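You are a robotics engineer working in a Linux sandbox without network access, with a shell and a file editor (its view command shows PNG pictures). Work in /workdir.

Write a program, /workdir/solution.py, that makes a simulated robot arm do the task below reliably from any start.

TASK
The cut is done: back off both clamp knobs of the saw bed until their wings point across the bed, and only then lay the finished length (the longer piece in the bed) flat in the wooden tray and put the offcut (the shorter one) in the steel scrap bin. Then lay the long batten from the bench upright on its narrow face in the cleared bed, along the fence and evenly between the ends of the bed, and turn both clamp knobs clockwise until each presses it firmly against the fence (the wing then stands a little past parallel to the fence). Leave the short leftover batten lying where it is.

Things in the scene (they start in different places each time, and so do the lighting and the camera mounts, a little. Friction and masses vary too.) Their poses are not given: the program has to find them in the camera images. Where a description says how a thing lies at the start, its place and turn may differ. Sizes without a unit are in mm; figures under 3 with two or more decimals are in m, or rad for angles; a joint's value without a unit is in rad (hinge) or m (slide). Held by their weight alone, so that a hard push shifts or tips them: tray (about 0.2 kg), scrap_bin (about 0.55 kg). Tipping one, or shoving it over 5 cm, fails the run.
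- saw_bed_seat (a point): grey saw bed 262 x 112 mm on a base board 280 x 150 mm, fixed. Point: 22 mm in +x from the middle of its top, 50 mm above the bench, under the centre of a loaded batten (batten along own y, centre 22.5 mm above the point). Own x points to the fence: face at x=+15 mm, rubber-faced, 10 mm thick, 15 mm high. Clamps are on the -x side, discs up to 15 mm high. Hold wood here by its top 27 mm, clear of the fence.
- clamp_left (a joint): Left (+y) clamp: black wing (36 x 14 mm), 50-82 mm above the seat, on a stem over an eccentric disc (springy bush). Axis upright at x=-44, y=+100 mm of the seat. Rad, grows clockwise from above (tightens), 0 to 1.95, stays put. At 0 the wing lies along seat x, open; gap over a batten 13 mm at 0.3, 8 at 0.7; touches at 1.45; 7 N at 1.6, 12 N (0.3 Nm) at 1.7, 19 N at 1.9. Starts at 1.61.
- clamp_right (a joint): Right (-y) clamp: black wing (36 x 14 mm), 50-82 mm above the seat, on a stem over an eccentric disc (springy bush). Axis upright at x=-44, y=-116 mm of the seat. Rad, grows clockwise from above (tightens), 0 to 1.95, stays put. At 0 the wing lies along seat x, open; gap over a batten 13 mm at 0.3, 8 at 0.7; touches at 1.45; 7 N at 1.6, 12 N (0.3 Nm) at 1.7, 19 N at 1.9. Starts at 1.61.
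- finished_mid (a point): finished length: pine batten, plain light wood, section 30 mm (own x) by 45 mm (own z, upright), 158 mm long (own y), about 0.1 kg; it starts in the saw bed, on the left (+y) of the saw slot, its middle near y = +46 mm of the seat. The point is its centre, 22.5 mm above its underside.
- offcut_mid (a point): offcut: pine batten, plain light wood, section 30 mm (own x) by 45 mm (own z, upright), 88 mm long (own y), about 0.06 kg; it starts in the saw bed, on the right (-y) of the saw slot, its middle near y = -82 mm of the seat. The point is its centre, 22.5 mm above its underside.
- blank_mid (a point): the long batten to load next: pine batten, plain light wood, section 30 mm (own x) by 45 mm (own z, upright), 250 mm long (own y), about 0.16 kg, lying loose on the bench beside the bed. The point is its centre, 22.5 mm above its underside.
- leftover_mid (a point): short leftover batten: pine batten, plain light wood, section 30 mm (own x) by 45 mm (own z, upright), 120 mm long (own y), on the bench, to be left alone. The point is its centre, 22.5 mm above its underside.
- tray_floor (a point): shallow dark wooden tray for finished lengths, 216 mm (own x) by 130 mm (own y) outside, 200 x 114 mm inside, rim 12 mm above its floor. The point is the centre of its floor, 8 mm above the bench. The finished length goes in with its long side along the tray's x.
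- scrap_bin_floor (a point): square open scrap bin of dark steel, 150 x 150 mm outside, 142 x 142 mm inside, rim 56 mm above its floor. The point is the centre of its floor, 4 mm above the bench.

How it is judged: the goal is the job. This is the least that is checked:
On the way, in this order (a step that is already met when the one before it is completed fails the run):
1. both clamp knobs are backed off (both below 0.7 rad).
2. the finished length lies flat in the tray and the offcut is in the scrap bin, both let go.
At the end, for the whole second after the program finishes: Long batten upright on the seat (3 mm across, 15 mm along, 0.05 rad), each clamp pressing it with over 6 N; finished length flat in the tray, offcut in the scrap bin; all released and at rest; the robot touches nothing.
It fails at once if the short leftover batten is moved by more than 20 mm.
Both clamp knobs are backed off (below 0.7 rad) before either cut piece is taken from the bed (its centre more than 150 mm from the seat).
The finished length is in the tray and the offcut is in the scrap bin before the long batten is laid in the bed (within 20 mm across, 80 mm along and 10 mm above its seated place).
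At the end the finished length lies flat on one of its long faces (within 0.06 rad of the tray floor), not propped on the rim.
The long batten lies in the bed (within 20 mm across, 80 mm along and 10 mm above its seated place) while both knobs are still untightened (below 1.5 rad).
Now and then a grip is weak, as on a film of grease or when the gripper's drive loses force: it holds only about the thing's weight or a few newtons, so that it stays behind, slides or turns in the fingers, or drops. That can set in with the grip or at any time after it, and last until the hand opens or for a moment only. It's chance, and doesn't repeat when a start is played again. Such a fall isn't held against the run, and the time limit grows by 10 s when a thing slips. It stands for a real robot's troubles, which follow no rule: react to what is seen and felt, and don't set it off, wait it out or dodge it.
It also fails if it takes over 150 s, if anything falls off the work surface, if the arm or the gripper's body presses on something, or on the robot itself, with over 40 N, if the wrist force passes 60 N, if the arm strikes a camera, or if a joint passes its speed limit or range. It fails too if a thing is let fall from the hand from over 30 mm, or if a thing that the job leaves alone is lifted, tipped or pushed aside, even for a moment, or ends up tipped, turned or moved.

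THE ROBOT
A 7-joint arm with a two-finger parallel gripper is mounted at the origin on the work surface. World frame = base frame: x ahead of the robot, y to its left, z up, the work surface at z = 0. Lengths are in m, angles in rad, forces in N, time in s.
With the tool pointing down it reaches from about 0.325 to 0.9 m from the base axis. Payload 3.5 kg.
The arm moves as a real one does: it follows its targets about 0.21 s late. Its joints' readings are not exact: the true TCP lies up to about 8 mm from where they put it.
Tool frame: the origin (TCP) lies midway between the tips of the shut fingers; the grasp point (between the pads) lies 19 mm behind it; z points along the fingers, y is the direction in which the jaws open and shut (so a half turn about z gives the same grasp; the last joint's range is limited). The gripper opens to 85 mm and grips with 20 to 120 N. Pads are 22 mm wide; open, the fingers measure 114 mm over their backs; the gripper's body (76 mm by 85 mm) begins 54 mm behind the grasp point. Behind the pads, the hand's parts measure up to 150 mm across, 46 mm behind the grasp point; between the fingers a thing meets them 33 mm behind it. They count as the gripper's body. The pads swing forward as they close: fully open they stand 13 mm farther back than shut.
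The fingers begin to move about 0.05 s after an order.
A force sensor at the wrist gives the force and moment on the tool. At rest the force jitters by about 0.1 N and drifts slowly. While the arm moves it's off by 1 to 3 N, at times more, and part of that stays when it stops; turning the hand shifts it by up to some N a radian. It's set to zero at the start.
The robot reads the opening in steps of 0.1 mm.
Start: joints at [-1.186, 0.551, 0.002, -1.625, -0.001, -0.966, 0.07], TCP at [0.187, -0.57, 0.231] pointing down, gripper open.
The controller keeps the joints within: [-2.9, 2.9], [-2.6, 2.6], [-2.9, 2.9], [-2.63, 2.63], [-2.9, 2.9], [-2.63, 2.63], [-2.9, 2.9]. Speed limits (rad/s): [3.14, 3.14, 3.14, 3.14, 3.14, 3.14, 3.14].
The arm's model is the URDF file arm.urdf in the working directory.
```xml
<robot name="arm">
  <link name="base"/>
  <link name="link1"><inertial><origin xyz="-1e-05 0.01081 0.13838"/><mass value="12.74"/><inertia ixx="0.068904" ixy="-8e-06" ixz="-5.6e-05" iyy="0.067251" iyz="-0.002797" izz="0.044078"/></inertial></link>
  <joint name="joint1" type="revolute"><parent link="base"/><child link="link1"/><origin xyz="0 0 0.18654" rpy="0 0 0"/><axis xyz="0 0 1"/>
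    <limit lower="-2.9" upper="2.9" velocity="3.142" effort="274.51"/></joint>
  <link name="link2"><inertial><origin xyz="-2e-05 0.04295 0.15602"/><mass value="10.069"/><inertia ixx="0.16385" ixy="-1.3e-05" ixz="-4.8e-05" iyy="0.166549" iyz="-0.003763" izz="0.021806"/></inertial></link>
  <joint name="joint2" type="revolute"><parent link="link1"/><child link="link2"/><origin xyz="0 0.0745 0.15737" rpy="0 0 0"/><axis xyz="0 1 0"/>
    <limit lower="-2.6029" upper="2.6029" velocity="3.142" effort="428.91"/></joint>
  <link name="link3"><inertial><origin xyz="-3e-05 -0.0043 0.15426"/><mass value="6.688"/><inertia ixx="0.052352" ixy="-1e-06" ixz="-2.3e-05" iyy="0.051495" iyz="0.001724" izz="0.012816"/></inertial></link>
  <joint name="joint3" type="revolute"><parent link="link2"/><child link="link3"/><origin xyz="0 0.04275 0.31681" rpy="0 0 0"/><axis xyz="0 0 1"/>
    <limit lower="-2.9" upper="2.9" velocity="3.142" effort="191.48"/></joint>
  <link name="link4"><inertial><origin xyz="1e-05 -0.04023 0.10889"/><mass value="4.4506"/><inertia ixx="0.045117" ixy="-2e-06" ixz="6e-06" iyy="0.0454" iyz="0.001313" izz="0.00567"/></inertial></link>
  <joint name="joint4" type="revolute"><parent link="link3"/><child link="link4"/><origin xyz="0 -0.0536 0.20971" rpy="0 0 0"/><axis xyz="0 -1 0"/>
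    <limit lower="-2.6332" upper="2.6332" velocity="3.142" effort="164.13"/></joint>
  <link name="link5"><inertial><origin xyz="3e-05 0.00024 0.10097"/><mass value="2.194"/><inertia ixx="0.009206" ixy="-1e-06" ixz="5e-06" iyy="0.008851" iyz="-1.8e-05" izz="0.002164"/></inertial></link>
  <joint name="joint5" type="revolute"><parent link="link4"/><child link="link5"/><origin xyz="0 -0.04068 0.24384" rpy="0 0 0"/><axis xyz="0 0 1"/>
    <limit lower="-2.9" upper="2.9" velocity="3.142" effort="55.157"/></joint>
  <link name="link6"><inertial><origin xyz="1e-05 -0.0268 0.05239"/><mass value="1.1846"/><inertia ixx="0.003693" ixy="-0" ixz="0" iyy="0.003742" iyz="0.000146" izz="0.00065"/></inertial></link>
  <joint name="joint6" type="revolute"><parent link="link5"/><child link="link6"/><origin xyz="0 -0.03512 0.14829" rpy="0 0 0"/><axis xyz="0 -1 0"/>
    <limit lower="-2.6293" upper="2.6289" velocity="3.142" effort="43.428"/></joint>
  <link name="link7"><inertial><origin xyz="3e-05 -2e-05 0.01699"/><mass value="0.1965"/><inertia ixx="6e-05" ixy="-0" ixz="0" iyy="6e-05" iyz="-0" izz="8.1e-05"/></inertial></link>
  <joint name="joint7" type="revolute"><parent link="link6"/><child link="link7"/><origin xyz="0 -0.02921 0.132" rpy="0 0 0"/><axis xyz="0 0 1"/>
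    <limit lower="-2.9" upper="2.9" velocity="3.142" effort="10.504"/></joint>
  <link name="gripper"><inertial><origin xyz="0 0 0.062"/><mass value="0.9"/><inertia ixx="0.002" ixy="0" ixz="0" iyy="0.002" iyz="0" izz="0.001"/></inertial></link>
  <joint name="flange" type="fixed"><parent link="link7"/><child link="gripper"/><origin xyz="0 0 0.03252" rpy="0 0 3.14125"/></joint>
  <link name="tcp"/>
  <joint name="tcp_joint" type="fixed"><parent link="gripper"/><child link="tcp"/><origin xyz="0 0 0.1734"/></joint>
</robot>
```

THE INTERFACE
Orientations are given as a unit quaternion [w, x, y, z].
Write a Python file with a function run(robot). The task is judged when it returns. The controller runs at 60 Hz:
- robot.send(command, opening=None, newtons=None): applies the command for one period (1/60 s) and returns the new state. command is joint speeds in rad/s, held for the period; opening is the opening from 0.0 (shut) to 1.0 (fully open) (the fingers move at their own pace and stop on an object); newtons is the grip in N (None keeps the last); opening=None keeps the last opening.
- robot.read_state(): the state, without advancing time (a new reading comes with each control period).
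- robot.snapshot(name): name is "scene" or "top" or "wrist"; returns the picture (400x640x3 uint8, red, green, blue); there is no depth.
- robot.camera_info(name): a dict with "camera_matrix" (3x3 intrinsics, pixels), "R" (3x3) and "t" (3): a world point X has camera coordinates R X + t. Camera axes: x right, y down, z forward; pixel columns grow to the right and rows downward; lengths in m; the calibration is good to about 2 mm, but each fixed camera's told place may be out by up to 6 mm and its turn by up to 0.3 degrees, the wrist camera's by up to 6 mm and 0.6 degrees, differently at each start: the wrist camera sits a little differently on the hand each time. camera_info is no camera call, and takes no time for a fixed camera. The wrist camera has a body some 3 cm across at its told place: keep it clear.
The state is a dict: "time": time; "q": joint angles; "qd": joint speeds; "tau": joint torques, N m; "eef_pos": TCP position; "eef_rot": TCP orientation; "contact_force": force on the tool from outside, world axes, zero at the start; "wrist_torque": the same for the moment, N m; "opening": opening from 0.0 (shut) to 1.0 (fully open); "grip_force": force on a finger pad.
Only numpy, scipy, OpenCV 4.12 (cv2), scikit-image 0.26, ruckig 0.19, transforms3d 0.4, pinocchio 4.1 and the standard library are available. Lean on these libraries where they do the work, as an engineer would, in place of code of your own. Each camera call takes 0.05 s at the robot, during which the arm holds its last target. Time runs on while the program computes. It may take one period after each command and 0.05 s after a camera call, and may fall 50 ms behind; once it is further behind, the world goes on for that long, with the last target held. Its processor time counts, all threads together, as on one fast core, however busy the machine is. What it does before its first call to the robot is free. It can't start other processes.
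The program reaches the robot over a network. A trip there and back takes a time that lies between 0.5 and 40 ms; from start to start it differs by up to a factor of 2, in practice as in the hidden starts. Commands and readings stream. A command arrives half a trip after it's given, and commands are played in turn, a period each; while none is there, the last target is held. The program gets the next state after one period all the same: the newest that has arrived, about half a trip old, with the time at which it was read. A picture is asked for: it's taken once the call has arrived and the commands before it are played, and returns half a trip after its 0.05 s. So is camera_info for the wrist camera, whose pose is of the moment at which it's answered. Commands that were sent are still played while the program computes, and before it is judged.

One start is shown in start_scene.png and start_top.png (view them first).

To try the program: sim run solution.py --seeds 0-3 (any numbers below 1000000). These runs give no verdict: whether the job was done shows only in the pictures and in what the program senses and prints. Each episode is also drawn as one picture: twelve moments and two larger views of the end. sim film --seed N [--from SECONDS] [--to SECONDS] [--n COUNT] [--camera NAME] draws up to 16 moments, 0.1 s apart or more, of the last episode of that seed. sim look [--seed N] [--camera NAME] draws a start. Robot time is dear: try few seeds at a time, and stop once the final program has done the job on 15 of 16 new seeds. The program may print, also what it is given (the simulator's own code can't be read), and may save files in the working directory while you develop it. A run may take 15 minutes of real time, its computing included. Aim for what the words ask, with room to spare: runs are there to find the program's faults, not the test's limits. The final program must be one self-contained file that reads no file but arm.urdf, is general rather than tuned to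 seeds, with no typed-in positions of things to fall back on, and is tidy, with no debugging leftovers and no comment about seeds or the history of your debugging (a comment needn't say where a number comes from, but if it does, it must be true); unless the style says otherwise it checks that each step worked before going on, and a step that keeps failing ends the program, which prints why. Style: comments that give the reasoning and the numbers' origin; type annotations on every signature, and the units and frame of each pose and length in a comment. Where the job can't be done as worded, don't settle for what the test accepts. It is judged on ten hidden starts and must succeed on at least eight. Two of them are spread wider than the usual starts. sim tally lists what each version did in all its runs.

View /workdir/start_scene.png

View /workdir/start_top.png

```bash
cd /workdir; ls -la; sim --help; sim run --help; sim look --help; sim film --help; nproc; python3 --version
```

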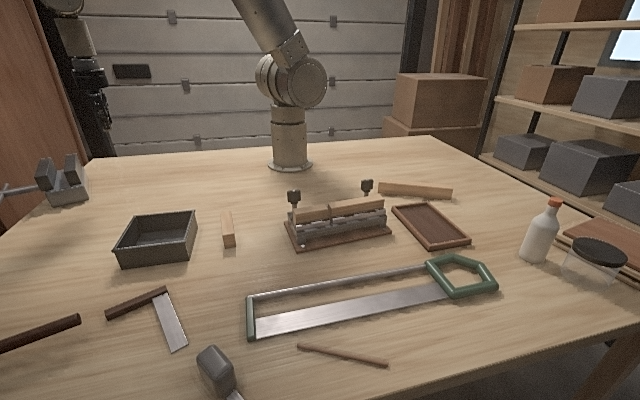

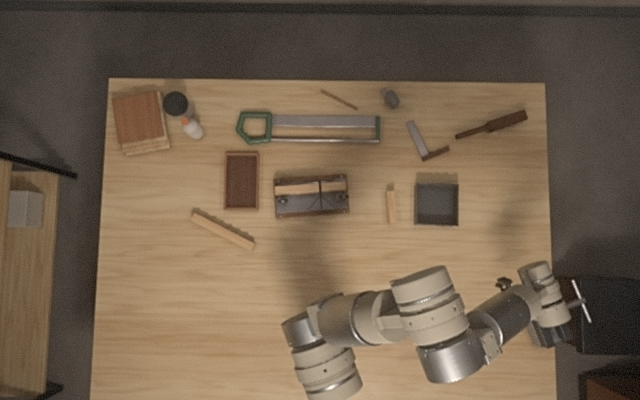

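```text
total 744
drwxr-xr-x  3 agent agent   4096 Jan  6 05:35 .
drwxr-xr-x 23 root  root    4096 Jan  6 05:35 ..
-rw-r--r--  1 agent agent   3490 Jan  1  1970 arm.urdf
drwxr-xr-x  2 agent agent   4096 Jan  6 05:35 pics
-rw-r--r--  1 agent agent 376949 Jan  1  1970 start_scene.png
-rw-r--r--  1 agent agent 360749 Jan  1  1970 start_top.png
usage: sim [-h] {run,look,film,tally} ...

positional arguments:
  {run,look,film,tally}

options:
  -h, --help            show this help message and exit
usage: sim run [-h] [--seeds SEEDS] [--film] program

positional arguments:
  program

options:
  -h, --help     show this help message and exit
  --seeds SEEDS
  --film
usage: sim look [-h] [--seed SEED] [--camera CAMERA]

options:
  -h, --help       show this help message and exit
  --seed SEED
  --camera CAMERA
usage: sim film [-h] [--seed SEED] [--from START] [--to STOP] [--n N]
                [--camera CAMERA]

options:
  -h, --help       show this help message and exit
  --seed SEED
  --from START
  --to STOP
  --n N
  --camera CAMERA
4
Python 3.13.15
```

```bash
cd /workdir; ls pics; for s in 0 1 2; do sim look --seed $s; done; sim look --seed 0 --camera wrist; sim look --seed 0 --camera top; ls -la pics; sim tally; python3 -c "import matplotlib; print(matplotlib.__version__)"; pip list 2>/dev/null
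```

```text
picture: /workdir/pics/look_1.png
picture: /workdir/pics/look_2.png
picture: /workdir/pics/look_3.png
picture: /workdir/pics/look_4.png
picture: /workdir/pics/look_5.png
total 1836
drwxr-xr-x 2 agent agent   4096 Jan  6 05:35 .
drwxr-xr-x 3 agent agent   4096 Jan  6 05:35 ..
-rw-r--r-- 1 agent agent 373747 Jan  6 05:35 look_1.png
-rw-r--r-- 1 agent agent 390508 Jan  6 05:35 look_2.png
-rw-r--r-- 1 agent agent 383522 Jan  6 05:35 look_3.png
-rw-r--r-- 1 agent agent 345044 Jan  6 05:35 look_4.png
-rw-r--r-- 1 agent agent 364759 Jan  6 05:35 look_5.png
no runs yet
Traceback (most recent call last):
  File "<string>", line 1, in <module>
    import matplotlib; print(matplotlib.__version__)
    ^^^^^^^^^^^^^^^^^
ModuleNotFoundError: No module named 'matplotlib'
```

```bash
cd /workdir; for s in 3 4 5 6 7 8 9 10 11 12 13 14; do sim look --seed $s --camera top; done; python3 -c "
import cv2,numpy as np
ims=[cv2.imread(f'pics/look_{i}.png') for i in range(6,18)]
print(ims[0].shape)
ims=[i[50:330,80:570] for i in ims]
cv2.imwrite('m.png',np.vstack([np.hstack(ims[k*3:k*3+3]) for k in range(4)]))
ims=[cv2.imread(f'pics/look_{i}.png') for i in range(1,5)]
cv2.imwrite('m2.png',np.vstack([np.hstack(ims[k*2:k*2+2]) for k in range(2)]))
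"
```

View /workdir/m.png

View /workdir/m2.png

```text
picture: /workdir/pics/look_6.png
picture: /workdir/pics/look_7.png
picture: /workdir/pics/look_8.png
picture: /workdir/pics/look_9.png
picture: /workdir/pics/look_10.png
picture: /workdir/pics/look_11.png
picture: /workdir/pics/look_12.png
picture: /workdir/pics/look_13.png
picture: /workdir/pics/look_14.png
picture: /workdir/pics/look_15.png
picture: /workdir/pics/look_16.png
picture: /workdir/pics/look_17.png
(400, 640, 3)
```

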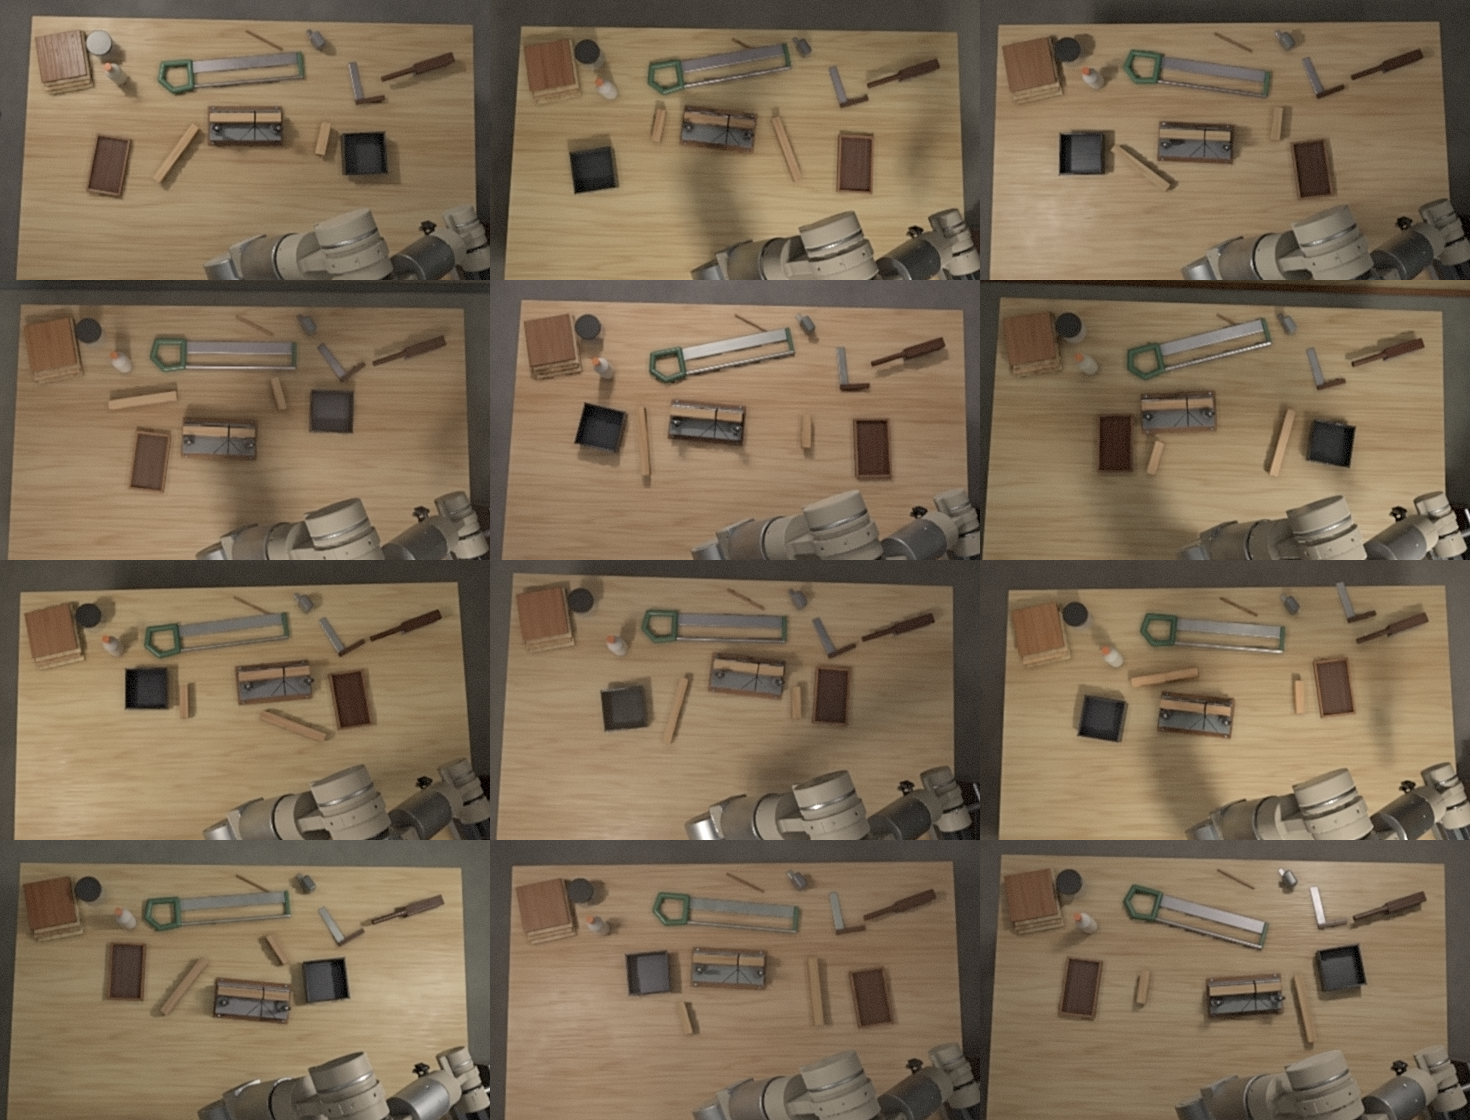

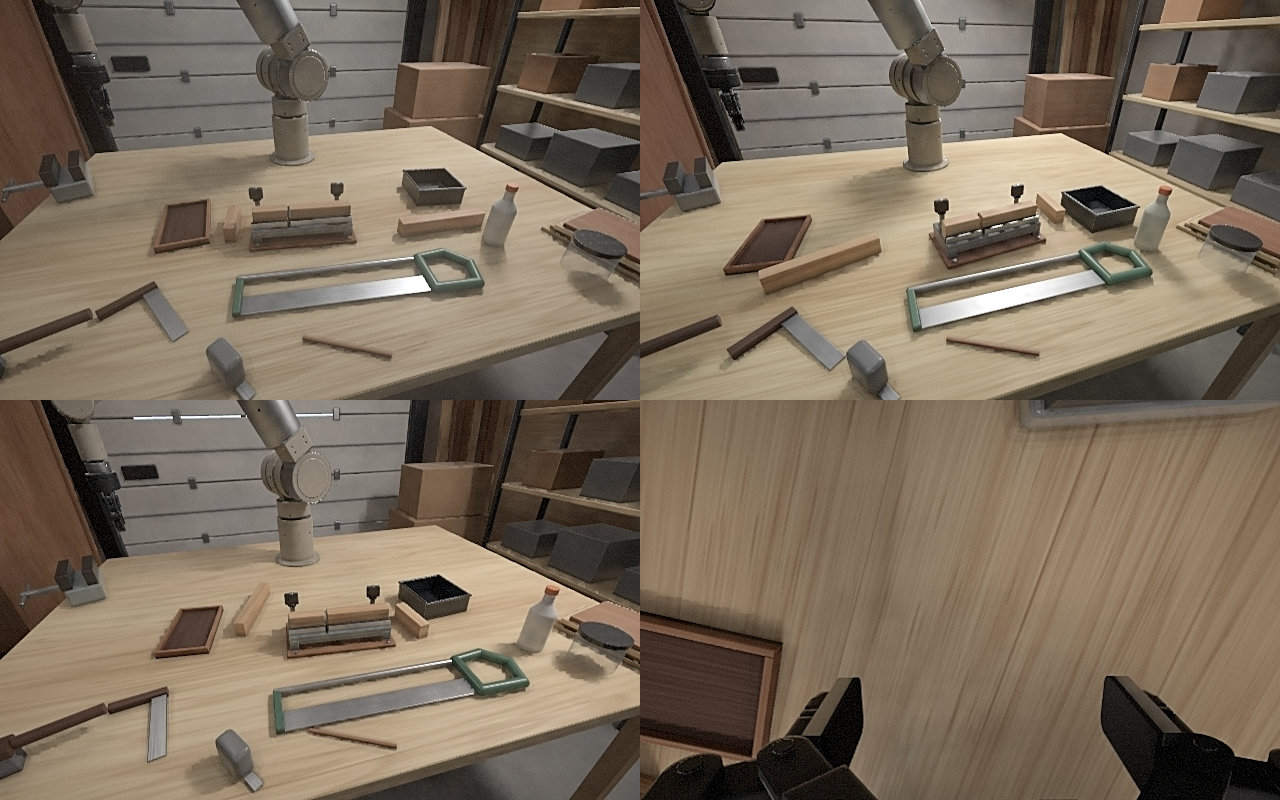

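```bash
mkdir -p /workdir/dev /workdir/data; cd /workdir; cat > dev/probe.py <<'E'
import numpy as np, pinocchio as pin, pickle, time, os
from scipy.spatial.transform import Rotation as Rot
m=pin.buildModelFromUrdf('arm.urdf'); d=m.createData(); F=m.getFrameId('tcp')
def fk(q):
    pin.framesForwardKinematics(m,d,q); return d.oMf[F].translation.copy(), d.oMf[F].rotation.copy()
def down(yaw): return Rot.from_euler('z',yaw).as_matrix()@np.diag([-1.,1,-1])
def ik(p,R,q):
    q=q.copy()
    for i in range(100):
        pp,RR=fk(q); e=np.r_[p-pp,pin.log3(R@RR.T)]
        J=pin.computeFrameJacobian(m,d,q,F,pin.LOCAL_WORLD_ALIGNED); J[:,2]=0
        dq=np.linalg.pinv(J)@e; q+=dq*min(1,.3/np.abs(dq).max()+1e-9)
        if np.abs(e).max()<1e-7:break
    return q
def run(robot):
    s=robot.read_state(); print(s); q=np.array(s['q']); print(fk(q))
    out=[];log=[]
    def snap(n):
        im=robot.snapshot(n); ci=robot.camera_info(n); s=robot.read_state(); out.append((n,im,ci,s))
        return ci,s
    print(snap('top')[0]);print(snap('scene')[0]); ci,s=snap('wrist'); print(ci)
    def rel(ci,s):
        p,R=fk(np.array(s['q'])); Rc=np.array(ci['R']); c=-Rc.T@np.array(ci['t'])
        print('cam in tool',(R.T@(c-p)).round(5),(R.T@Rc.T).round(4).tolist())
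    rel(ci,s)
    for (x,y,z,yaw,T,o) in [(.55,-.3,.28,0,2.5,1),(.55,0,.28,0,1.5,1),(.55,.3,.28,0,1.5,1),(.55,0,.2,0,1.5,0),(.55,0,.2,1.5,1.5,.4),(.55,0,.2,-1.5,2,.6)]:
        q1=ik(np.array([x,y,z]),down(yaw),q); print(q1.round(2)); n=int(T*60); q0=q.copy()
        for i in range(1,n+41):
            u=min(1,i/n); u=u**3*(10-15*u+6*u*u); qn=q0+(q1-q0)*u
            s=robot.send((qn-q)*60,o); q=qn; log.append((q,s))
        print('err',(np.array(s['q'])-q).round(5),s['contact_force'],s['wrist_torque'],s['opening'])
        rel(*snap('wrist'))
    pickle.dump((out,log),open('data/probe_%d.pkl'%(time.time()*10),'wb'))
E
time sim run dev/probe.py --seeds 0-1; ls data
```

```text
seed 0: ran (16.48 s)
  peaks (forces smoothed over 0.04 s; joint_speed as a share of its limit): {'wrist_N': 0.98, 'joint_speed': 0.87}
  printed:
    {'time': 0.0, 'q': array([-1.18621757e+00,  5.60159274e-01,  3.20964475e-03, -1.62998116e+00,
            4.25116213e-05, -9.65504690e-01,  7.03042561e-02]), 'qd': array([-3.67668155e-03, -3.54653027e-03, -3.91791268e-03,  8.38568401e-04,
            8.66917777e-04,  3.98062350e-03,  3.85859134e-05]), 'tau': array([-2.92501433e-02, -6.60370740e+01, -5.72466445e+00,  1.70258121e+01,
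           -1.21213329e+00, -6.75979142e-02,  2.86929866e-02]), 'eef_pos': array([ 0.18648194, -0.56611421,  0.22417249]), 'eef_rot': array([-0.004451  ,  0.80992716, -0.58648775, -0.00550423]), 'contact_force': array([0., 0., 0.]), 'wrist_torque': array([-0.00149189, -0.00096501, -0.00224404]), 'grip_force': 0.0, 'opening': 1.0}
    (array([ 0.18648194, -0.56611421,  0.22417249]), array([[ 3.11998990e-01, -9.50075248e-01, -3.69514472e-03],
           [-9.49977250e-01, -3.12019960e-01,  1.36663031e-02],
           [-1.41369752e-02, -7.53569329e-04, -9.99899784e-01]]))
    {'camera_matrix': array([[476.70030554,   0.        , 318.39885249],
           [  0.        , 476.70030554, 195.7378696 ],
           [  0.        ,   0.        ,   1.        ]]), 'R': array([[-7.34420371e-03, -9.99972747e-01,  7.53497752e-04],
           [-9.94918762e-01,  7.23141619e-03, -1.00420935e-01],
           [ 1.00412750e-01, -1.48718086e-03, -9.94944756e-01]]), 't': array([0.01256294, 0.51651805, 1.7215818 ])}
    {'camera_matrix': array([[293.87072803,   0.        , 326.41420905],
           [  0.        , 293.87072803, 200.82079188],
           [  0.        ,   0.        ,   1.        ]]), 'R': array([[ 0.25978665,  0.96565091,  0.00540589],
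           [ 0.49227956, -0.12761653, -0.86103128],
           [-0.83076575,  0.22634564, -0.50852327]]), 't': array([-0.15192196, -0.18448874,  1.29179667])}
    {'camera_matrix': array([[398.53042617,   0.        , 318.14377844],
           [  0.        , 398.53042617, 203.13776786],
           [  0.        ,   0.        ,   1.        ]]), 'R': array([[-9.49803970e-01, -3.12844827e-01, -7.30402375e-04],
           [-3.00380865e-01,  9.11305667e-01,  2.81590692e-01],
           [-8.74285715e-02,  2.67675356e-01, -9.59534339e-01]]), 't': array([0.00631025, 0.53635192, 0.53822252])}
    cam in tool [ 0.06816 -0.00615 -0.14223] [[0.0008, -0.9634, -0.268], [1.0, 0.0008, 0.0003], [-0.0001, -0.268, 0.9634]]
    [-0.44  0.55  0.   -1.49 -0.   -1.11  2.71]
    err [-8.00e-05 -8.73e-03 -1.45e-03  5.39e-03 -1.11e-03 -8.00e-05 -3.00e-05] [ 3.23078607 -6.59130204 -0.03095465] [-0.1976141  -0.10075914  0.04365994] 1.0
    cam in tool [ 0.06816 -0.00615 -0.14223] [[0.0008, -0.9634, -0.268], [1.0, 0.0008, 0.0003], [-0.0001, -0.268, 0.9634]]
    [ 0.07  0.42  0.   -1.71 -0.   -1.02  3.22]
    err [-3.6000e-04 -8.6600e-03 -1.8700e-03  5.5800e-03 -1.4200e-03 -1.1000e-04
     -3.2047e-01] [ 3.60328906 -5.10454075  0.10553305] [-0.16314248 -0.11723165  0.02828659] 1.0
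    cam in tool [ 0.06816 -0.00615 -0.14223] [[0.0008, -0.9634, -0.268], [1.0, 0.0008, 0.0003], [-0.0001, -0.268, 0.9634]]
    [ 0.56  0.55  0.   -1.49 -0.   -1.11  3.71]
    err [-3.500e-04 -8.850e-03 -1.450e-03  5.390e-03 -6.500e-04 -9.000e-05
     -8.107e-01] [ 3.7605185  -2.96734805  0.02049256] [-0.09492552 -0.11328974  0.01778777] 1.0
    cam in tool [ 0.06816 -0.00615 -0.14223] [[0.0008, -0.9634, -0.268], [1.0, 0.0008, 0.0003], [-0.0001, -0.268, 0.9634]]
    [ 0.07  0.51  0.   -1.8  -0.   -0.83  3.22]
    err [ 5.7000e-04 -8.7600e-03 -1.5900e-03  5.6400e-03 -1.6700e-03 -1.1000e-04
     -8.0856e-01] [ 3.58031839 -3.002661    0.15214382] [-0.09390055 -0.11246546  0.01163128] 0.0
    cam in tool [ 0.06816 -0.00615 -0.14223] [[0.0008, -0.9634, -0.268], [1.0, 0.0008, 0.0003], [-0.0001, -0.268, 0.9634]]
    [ 0.07  0.51  0.   -1.8  -0.   -0.83  1.72]
    err [ 1.1000e-04 -8.7600e-03 -1.5100e-03  5.5000e-03 -1.0700e-03 -1.0000e-04
     -8.0883e-01] [-1.49559254  0.18652783 -0.225545  ] [0.01666734 0.06869686 0.00710626] 0.3999999999999999
    cam in tool [ 0.06816 -0.00615 -0.14223] [[0.0008, -0.9634, -0.268], [1.0, 0.0008, 0.0003], [-0.0001, -0.268, 0.9634]]
    [ 0.07  0.51  0.   -1.8  -0.   -0.83  4.72]
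    err [ 1.100e-04 -8.760e-03 -1.510e-03  5.490e-03 -1.040e-03 -9.000e-05
     -1.821e+00] [ 3.76221752 -4.89250753  0.07047697] [-0.1642592  -0.11112002  0.02658837] 0.6
    cam in tool [ 0.06816 -0.00615 -0.14223] [[0.0008, -0.9634, -0.268], [1.0, 0.0008, 0.0003], [-0.0001, -0.268, 0.9634]]
seed 1: ran (16.43 s)
  peaks (forces smoothed over 0.04 s; joint_speed as a share of its limit): {'wrist_N': 0.97, 'joint_speed': 0.87}
  printed:
    {'time': 0.0, 'q': array([-1.18621532e+00,  5.60161341e-01,  3.20649824e-03, -1.62998341e+00,
            4.31489787e-05, -9.65498722e-01,  7.02997965e-02]), 'qd': array([-0.00331944, -0.00263925,  0.00074306,  0.00295202,  0.00117358,
            0.00212624,  0.0007385 ]), 'tau': array([-2.50837858e-02, -6.60060723e+01, -5.70976082e+00,  1.70627161e+01,
           -1.18451740e+00, -5.56911063e-02,  2.82075840e-02]), 'eef_pos': array([ 0.18648175, -0.56611445,  0.22417075]), 'eef_rot': array([-0.00445009,  0.80992825, -0.58648627, -0.00550383]), 'contact_force': array([0., 0., 0.]), 'wrist_torque': array([ 0.00221444, -0.00506654,  0.00149899]), 'grip_force': 0.0, 'opening': 1.0}
    (array([ 0.18648175, -0.56611445,  0.22417075]), array([[ 3.12002474e-01, -9.50074102e-01, -3.69557346e-03],
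           [-9.49976132e-01, -3.12023452e-01,  1.36643459e-02],
           [-1.41352467e-02, -7.52603125e-04, -9.99899809e-01]]))
    {'camera_matrix': array([[476.70030554,   0.        , 318.39885249],
           [  0.        , 476.70030554, 195.7378696 ],
           [  0.        ,   0.        ,   1.        ]]), 'R': array([[-0.02009084, -0.99978874, -0.00433947],
           [-0.99411233,  0.02043862, -0.10640932],
           [ 0.10647553,  0.00217606, -0.99431294]]), 't': array([0.03620668, 0.51128237, 1.74113757])}
    {'camera_matrix': array([[293.87072803,   0.        , 326.41420905],
           [  0.        , 293.87072803, 200.82079188],
           [  0.        ,   0.        ,   1.        ]]), 'R': array([[ 0.29541027,  0.9553294 ,  0.00886058],
           [ 0.45535858, -0.1326422 , -0.88037186],
           [-0.83986983,  0.26410563, -0.47420131]]), 't': array([-0.17829203, -0.1691537 ,  1.28182518])}
    {'camera_matrix': array([[398.53042617,   0.        , 318.14377844],
           [  0.        , 398.53042617, 203.13776786],
           [  0.        ,   0.        ,   1.        ]]), 'R': array([[-9.49804595e-01, -3.12842934e-01, -7.28540244e-04],
           [-3.00378193e-01,  9.11305334e-01,  2.81594618e-01],
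           [-8.74309638e-02,  2.67678699e-01, -9.59533189e-01]]), 't': array([0.00631107, 0.53635168, 0.53822075])}
    cam in tool [ 0.06816 -0.00616 -0.14223] [[0.0008, -0.9634, -0.268], [1.0, 0.0008, 0.0003], [-0.0001, -0.268, 0.9634]]
    [-0.44  0.55  0.   -1.49 -0.   -1.11  2.71]
    err [-7.00e-05 -8.73e-03 -1.45e-03  5.40e-03 -1.11e-03 -9.00e-05 -2.00e-05] [-4.58480537  1.4292564  -0.04824984] [0.03313271 0.03057989 0.00054181] 1.0
    cam in tool [ 0.06816 -0.00616 -0.14223] [[0.0008, -0.9634, -0.268], [1.0, 0.0008, 0.0003], [-0.0001, -0.268, 0.9634]]
    [ 0.07  0.42  0.   -1.71 -0.   -1.02  3.22]
    err [-3.3000e-04 -8.6700e-03 -1.8300e-03  5.5700e-03 -1.4000e-03 -1.2000e-04
     -3.2046e-01] [-3.9003217   0.79815164 -0.02727861] [ 0.02093167  0.02962423 -0.01254342] 1.0
    cam in tool [ 0.06816 -0.00617 -0.14223] [[0.0008, -0.9634, -0.268], [1.0, 0.0007, 0.0003], [-0.0001, -0.268, 0.9634]]
    [ 0.56  0.55  0.   -1.49 -0.   -1.11  3.71]
    err [-3.300e-04 -8.840e-03 -1.450e-03  5.390e-03 -6.500e-04 -9.000e-05
     -8.107e-01] [-2.90560571 -0.2753674   0.08335969] [ 0.00677043  0.01929804 -0.02199309] 1.0
    cam in tool [ 0.06816 -0.00617 -0.14223] [[0.0008, -0.9634, -0.268], [1.0, 0.0007, 0.0003], [-0.0001, -0.268, 0.9634]]
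    [ 0.07  0.51  0.   -1.8  -0.   -0.83  3.22]
    err [ 5.4000e-04 -8.7600e-03 -1.5800e-03  5.6300e-03 -1.6700e-03 -1.1000e-04
     -8.0858e-01] [-2.83479857 -0.12772879  0.01679399] [ 0.01425076  0.0229116  -0.0222064 ] 0.0
    cam in tool [ 0.06816 -0.00615 -0.14223] [[0.0008, -0.9634, -0.268], [1.0, 0.0008, 0.0003], [-0.0001, -0.268, 0.9634]]
    [ 0.07  0.51  0.   -1.8  -0.   -0.83  1.72]
    err [ 1.1000e-04 -8.7700e-03 -1.5100e-03  5.4900e-03 -1.0300e-03 -1.0000e-04
     -8.0883e-01] [1.01662128 1.04912021 0.08441976] [0.02064536 0.00837793 0.02172106] 0.3999999999999999
    cam in tool [ 0.06816 -0.00616 -0.14223] [[0.0008, -0.9634, -0.268], [1.0, 0.0008, 0.0003], [-0.0001, -0.268, 0.9634]]
    [ 0.07  0.51  0.   -1.8  -0.   -0.83  4.72]
    err [ 1.100e-04 -8.770e-03 -1.510e-03  5.500e-03 -1.030e-03 -1.000e-04
     -1.821e+00] [-3.78886313  0.87929013 -0.07904626] [ 0.01869787  0.0286636  -0.01425007] 0.6
    cam in tool [ 0.06816 -0.00616 -0.14223] [[0.0008, -0.9634, -0.268], [1.0, 0.0008, 0.0003], [-0.0001, -0.268, 0.9634]]
seed 0 drawn, picture: /workdir/pics/film_2_0.png
seed 1 drawn, picture: /workdir/pics/film_2_1.png
2 run
probe_17992138273.pkl
probe_17992138276.pkl

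real	0m15.838s
user	0m0.014s
sys	0m0.014s
```

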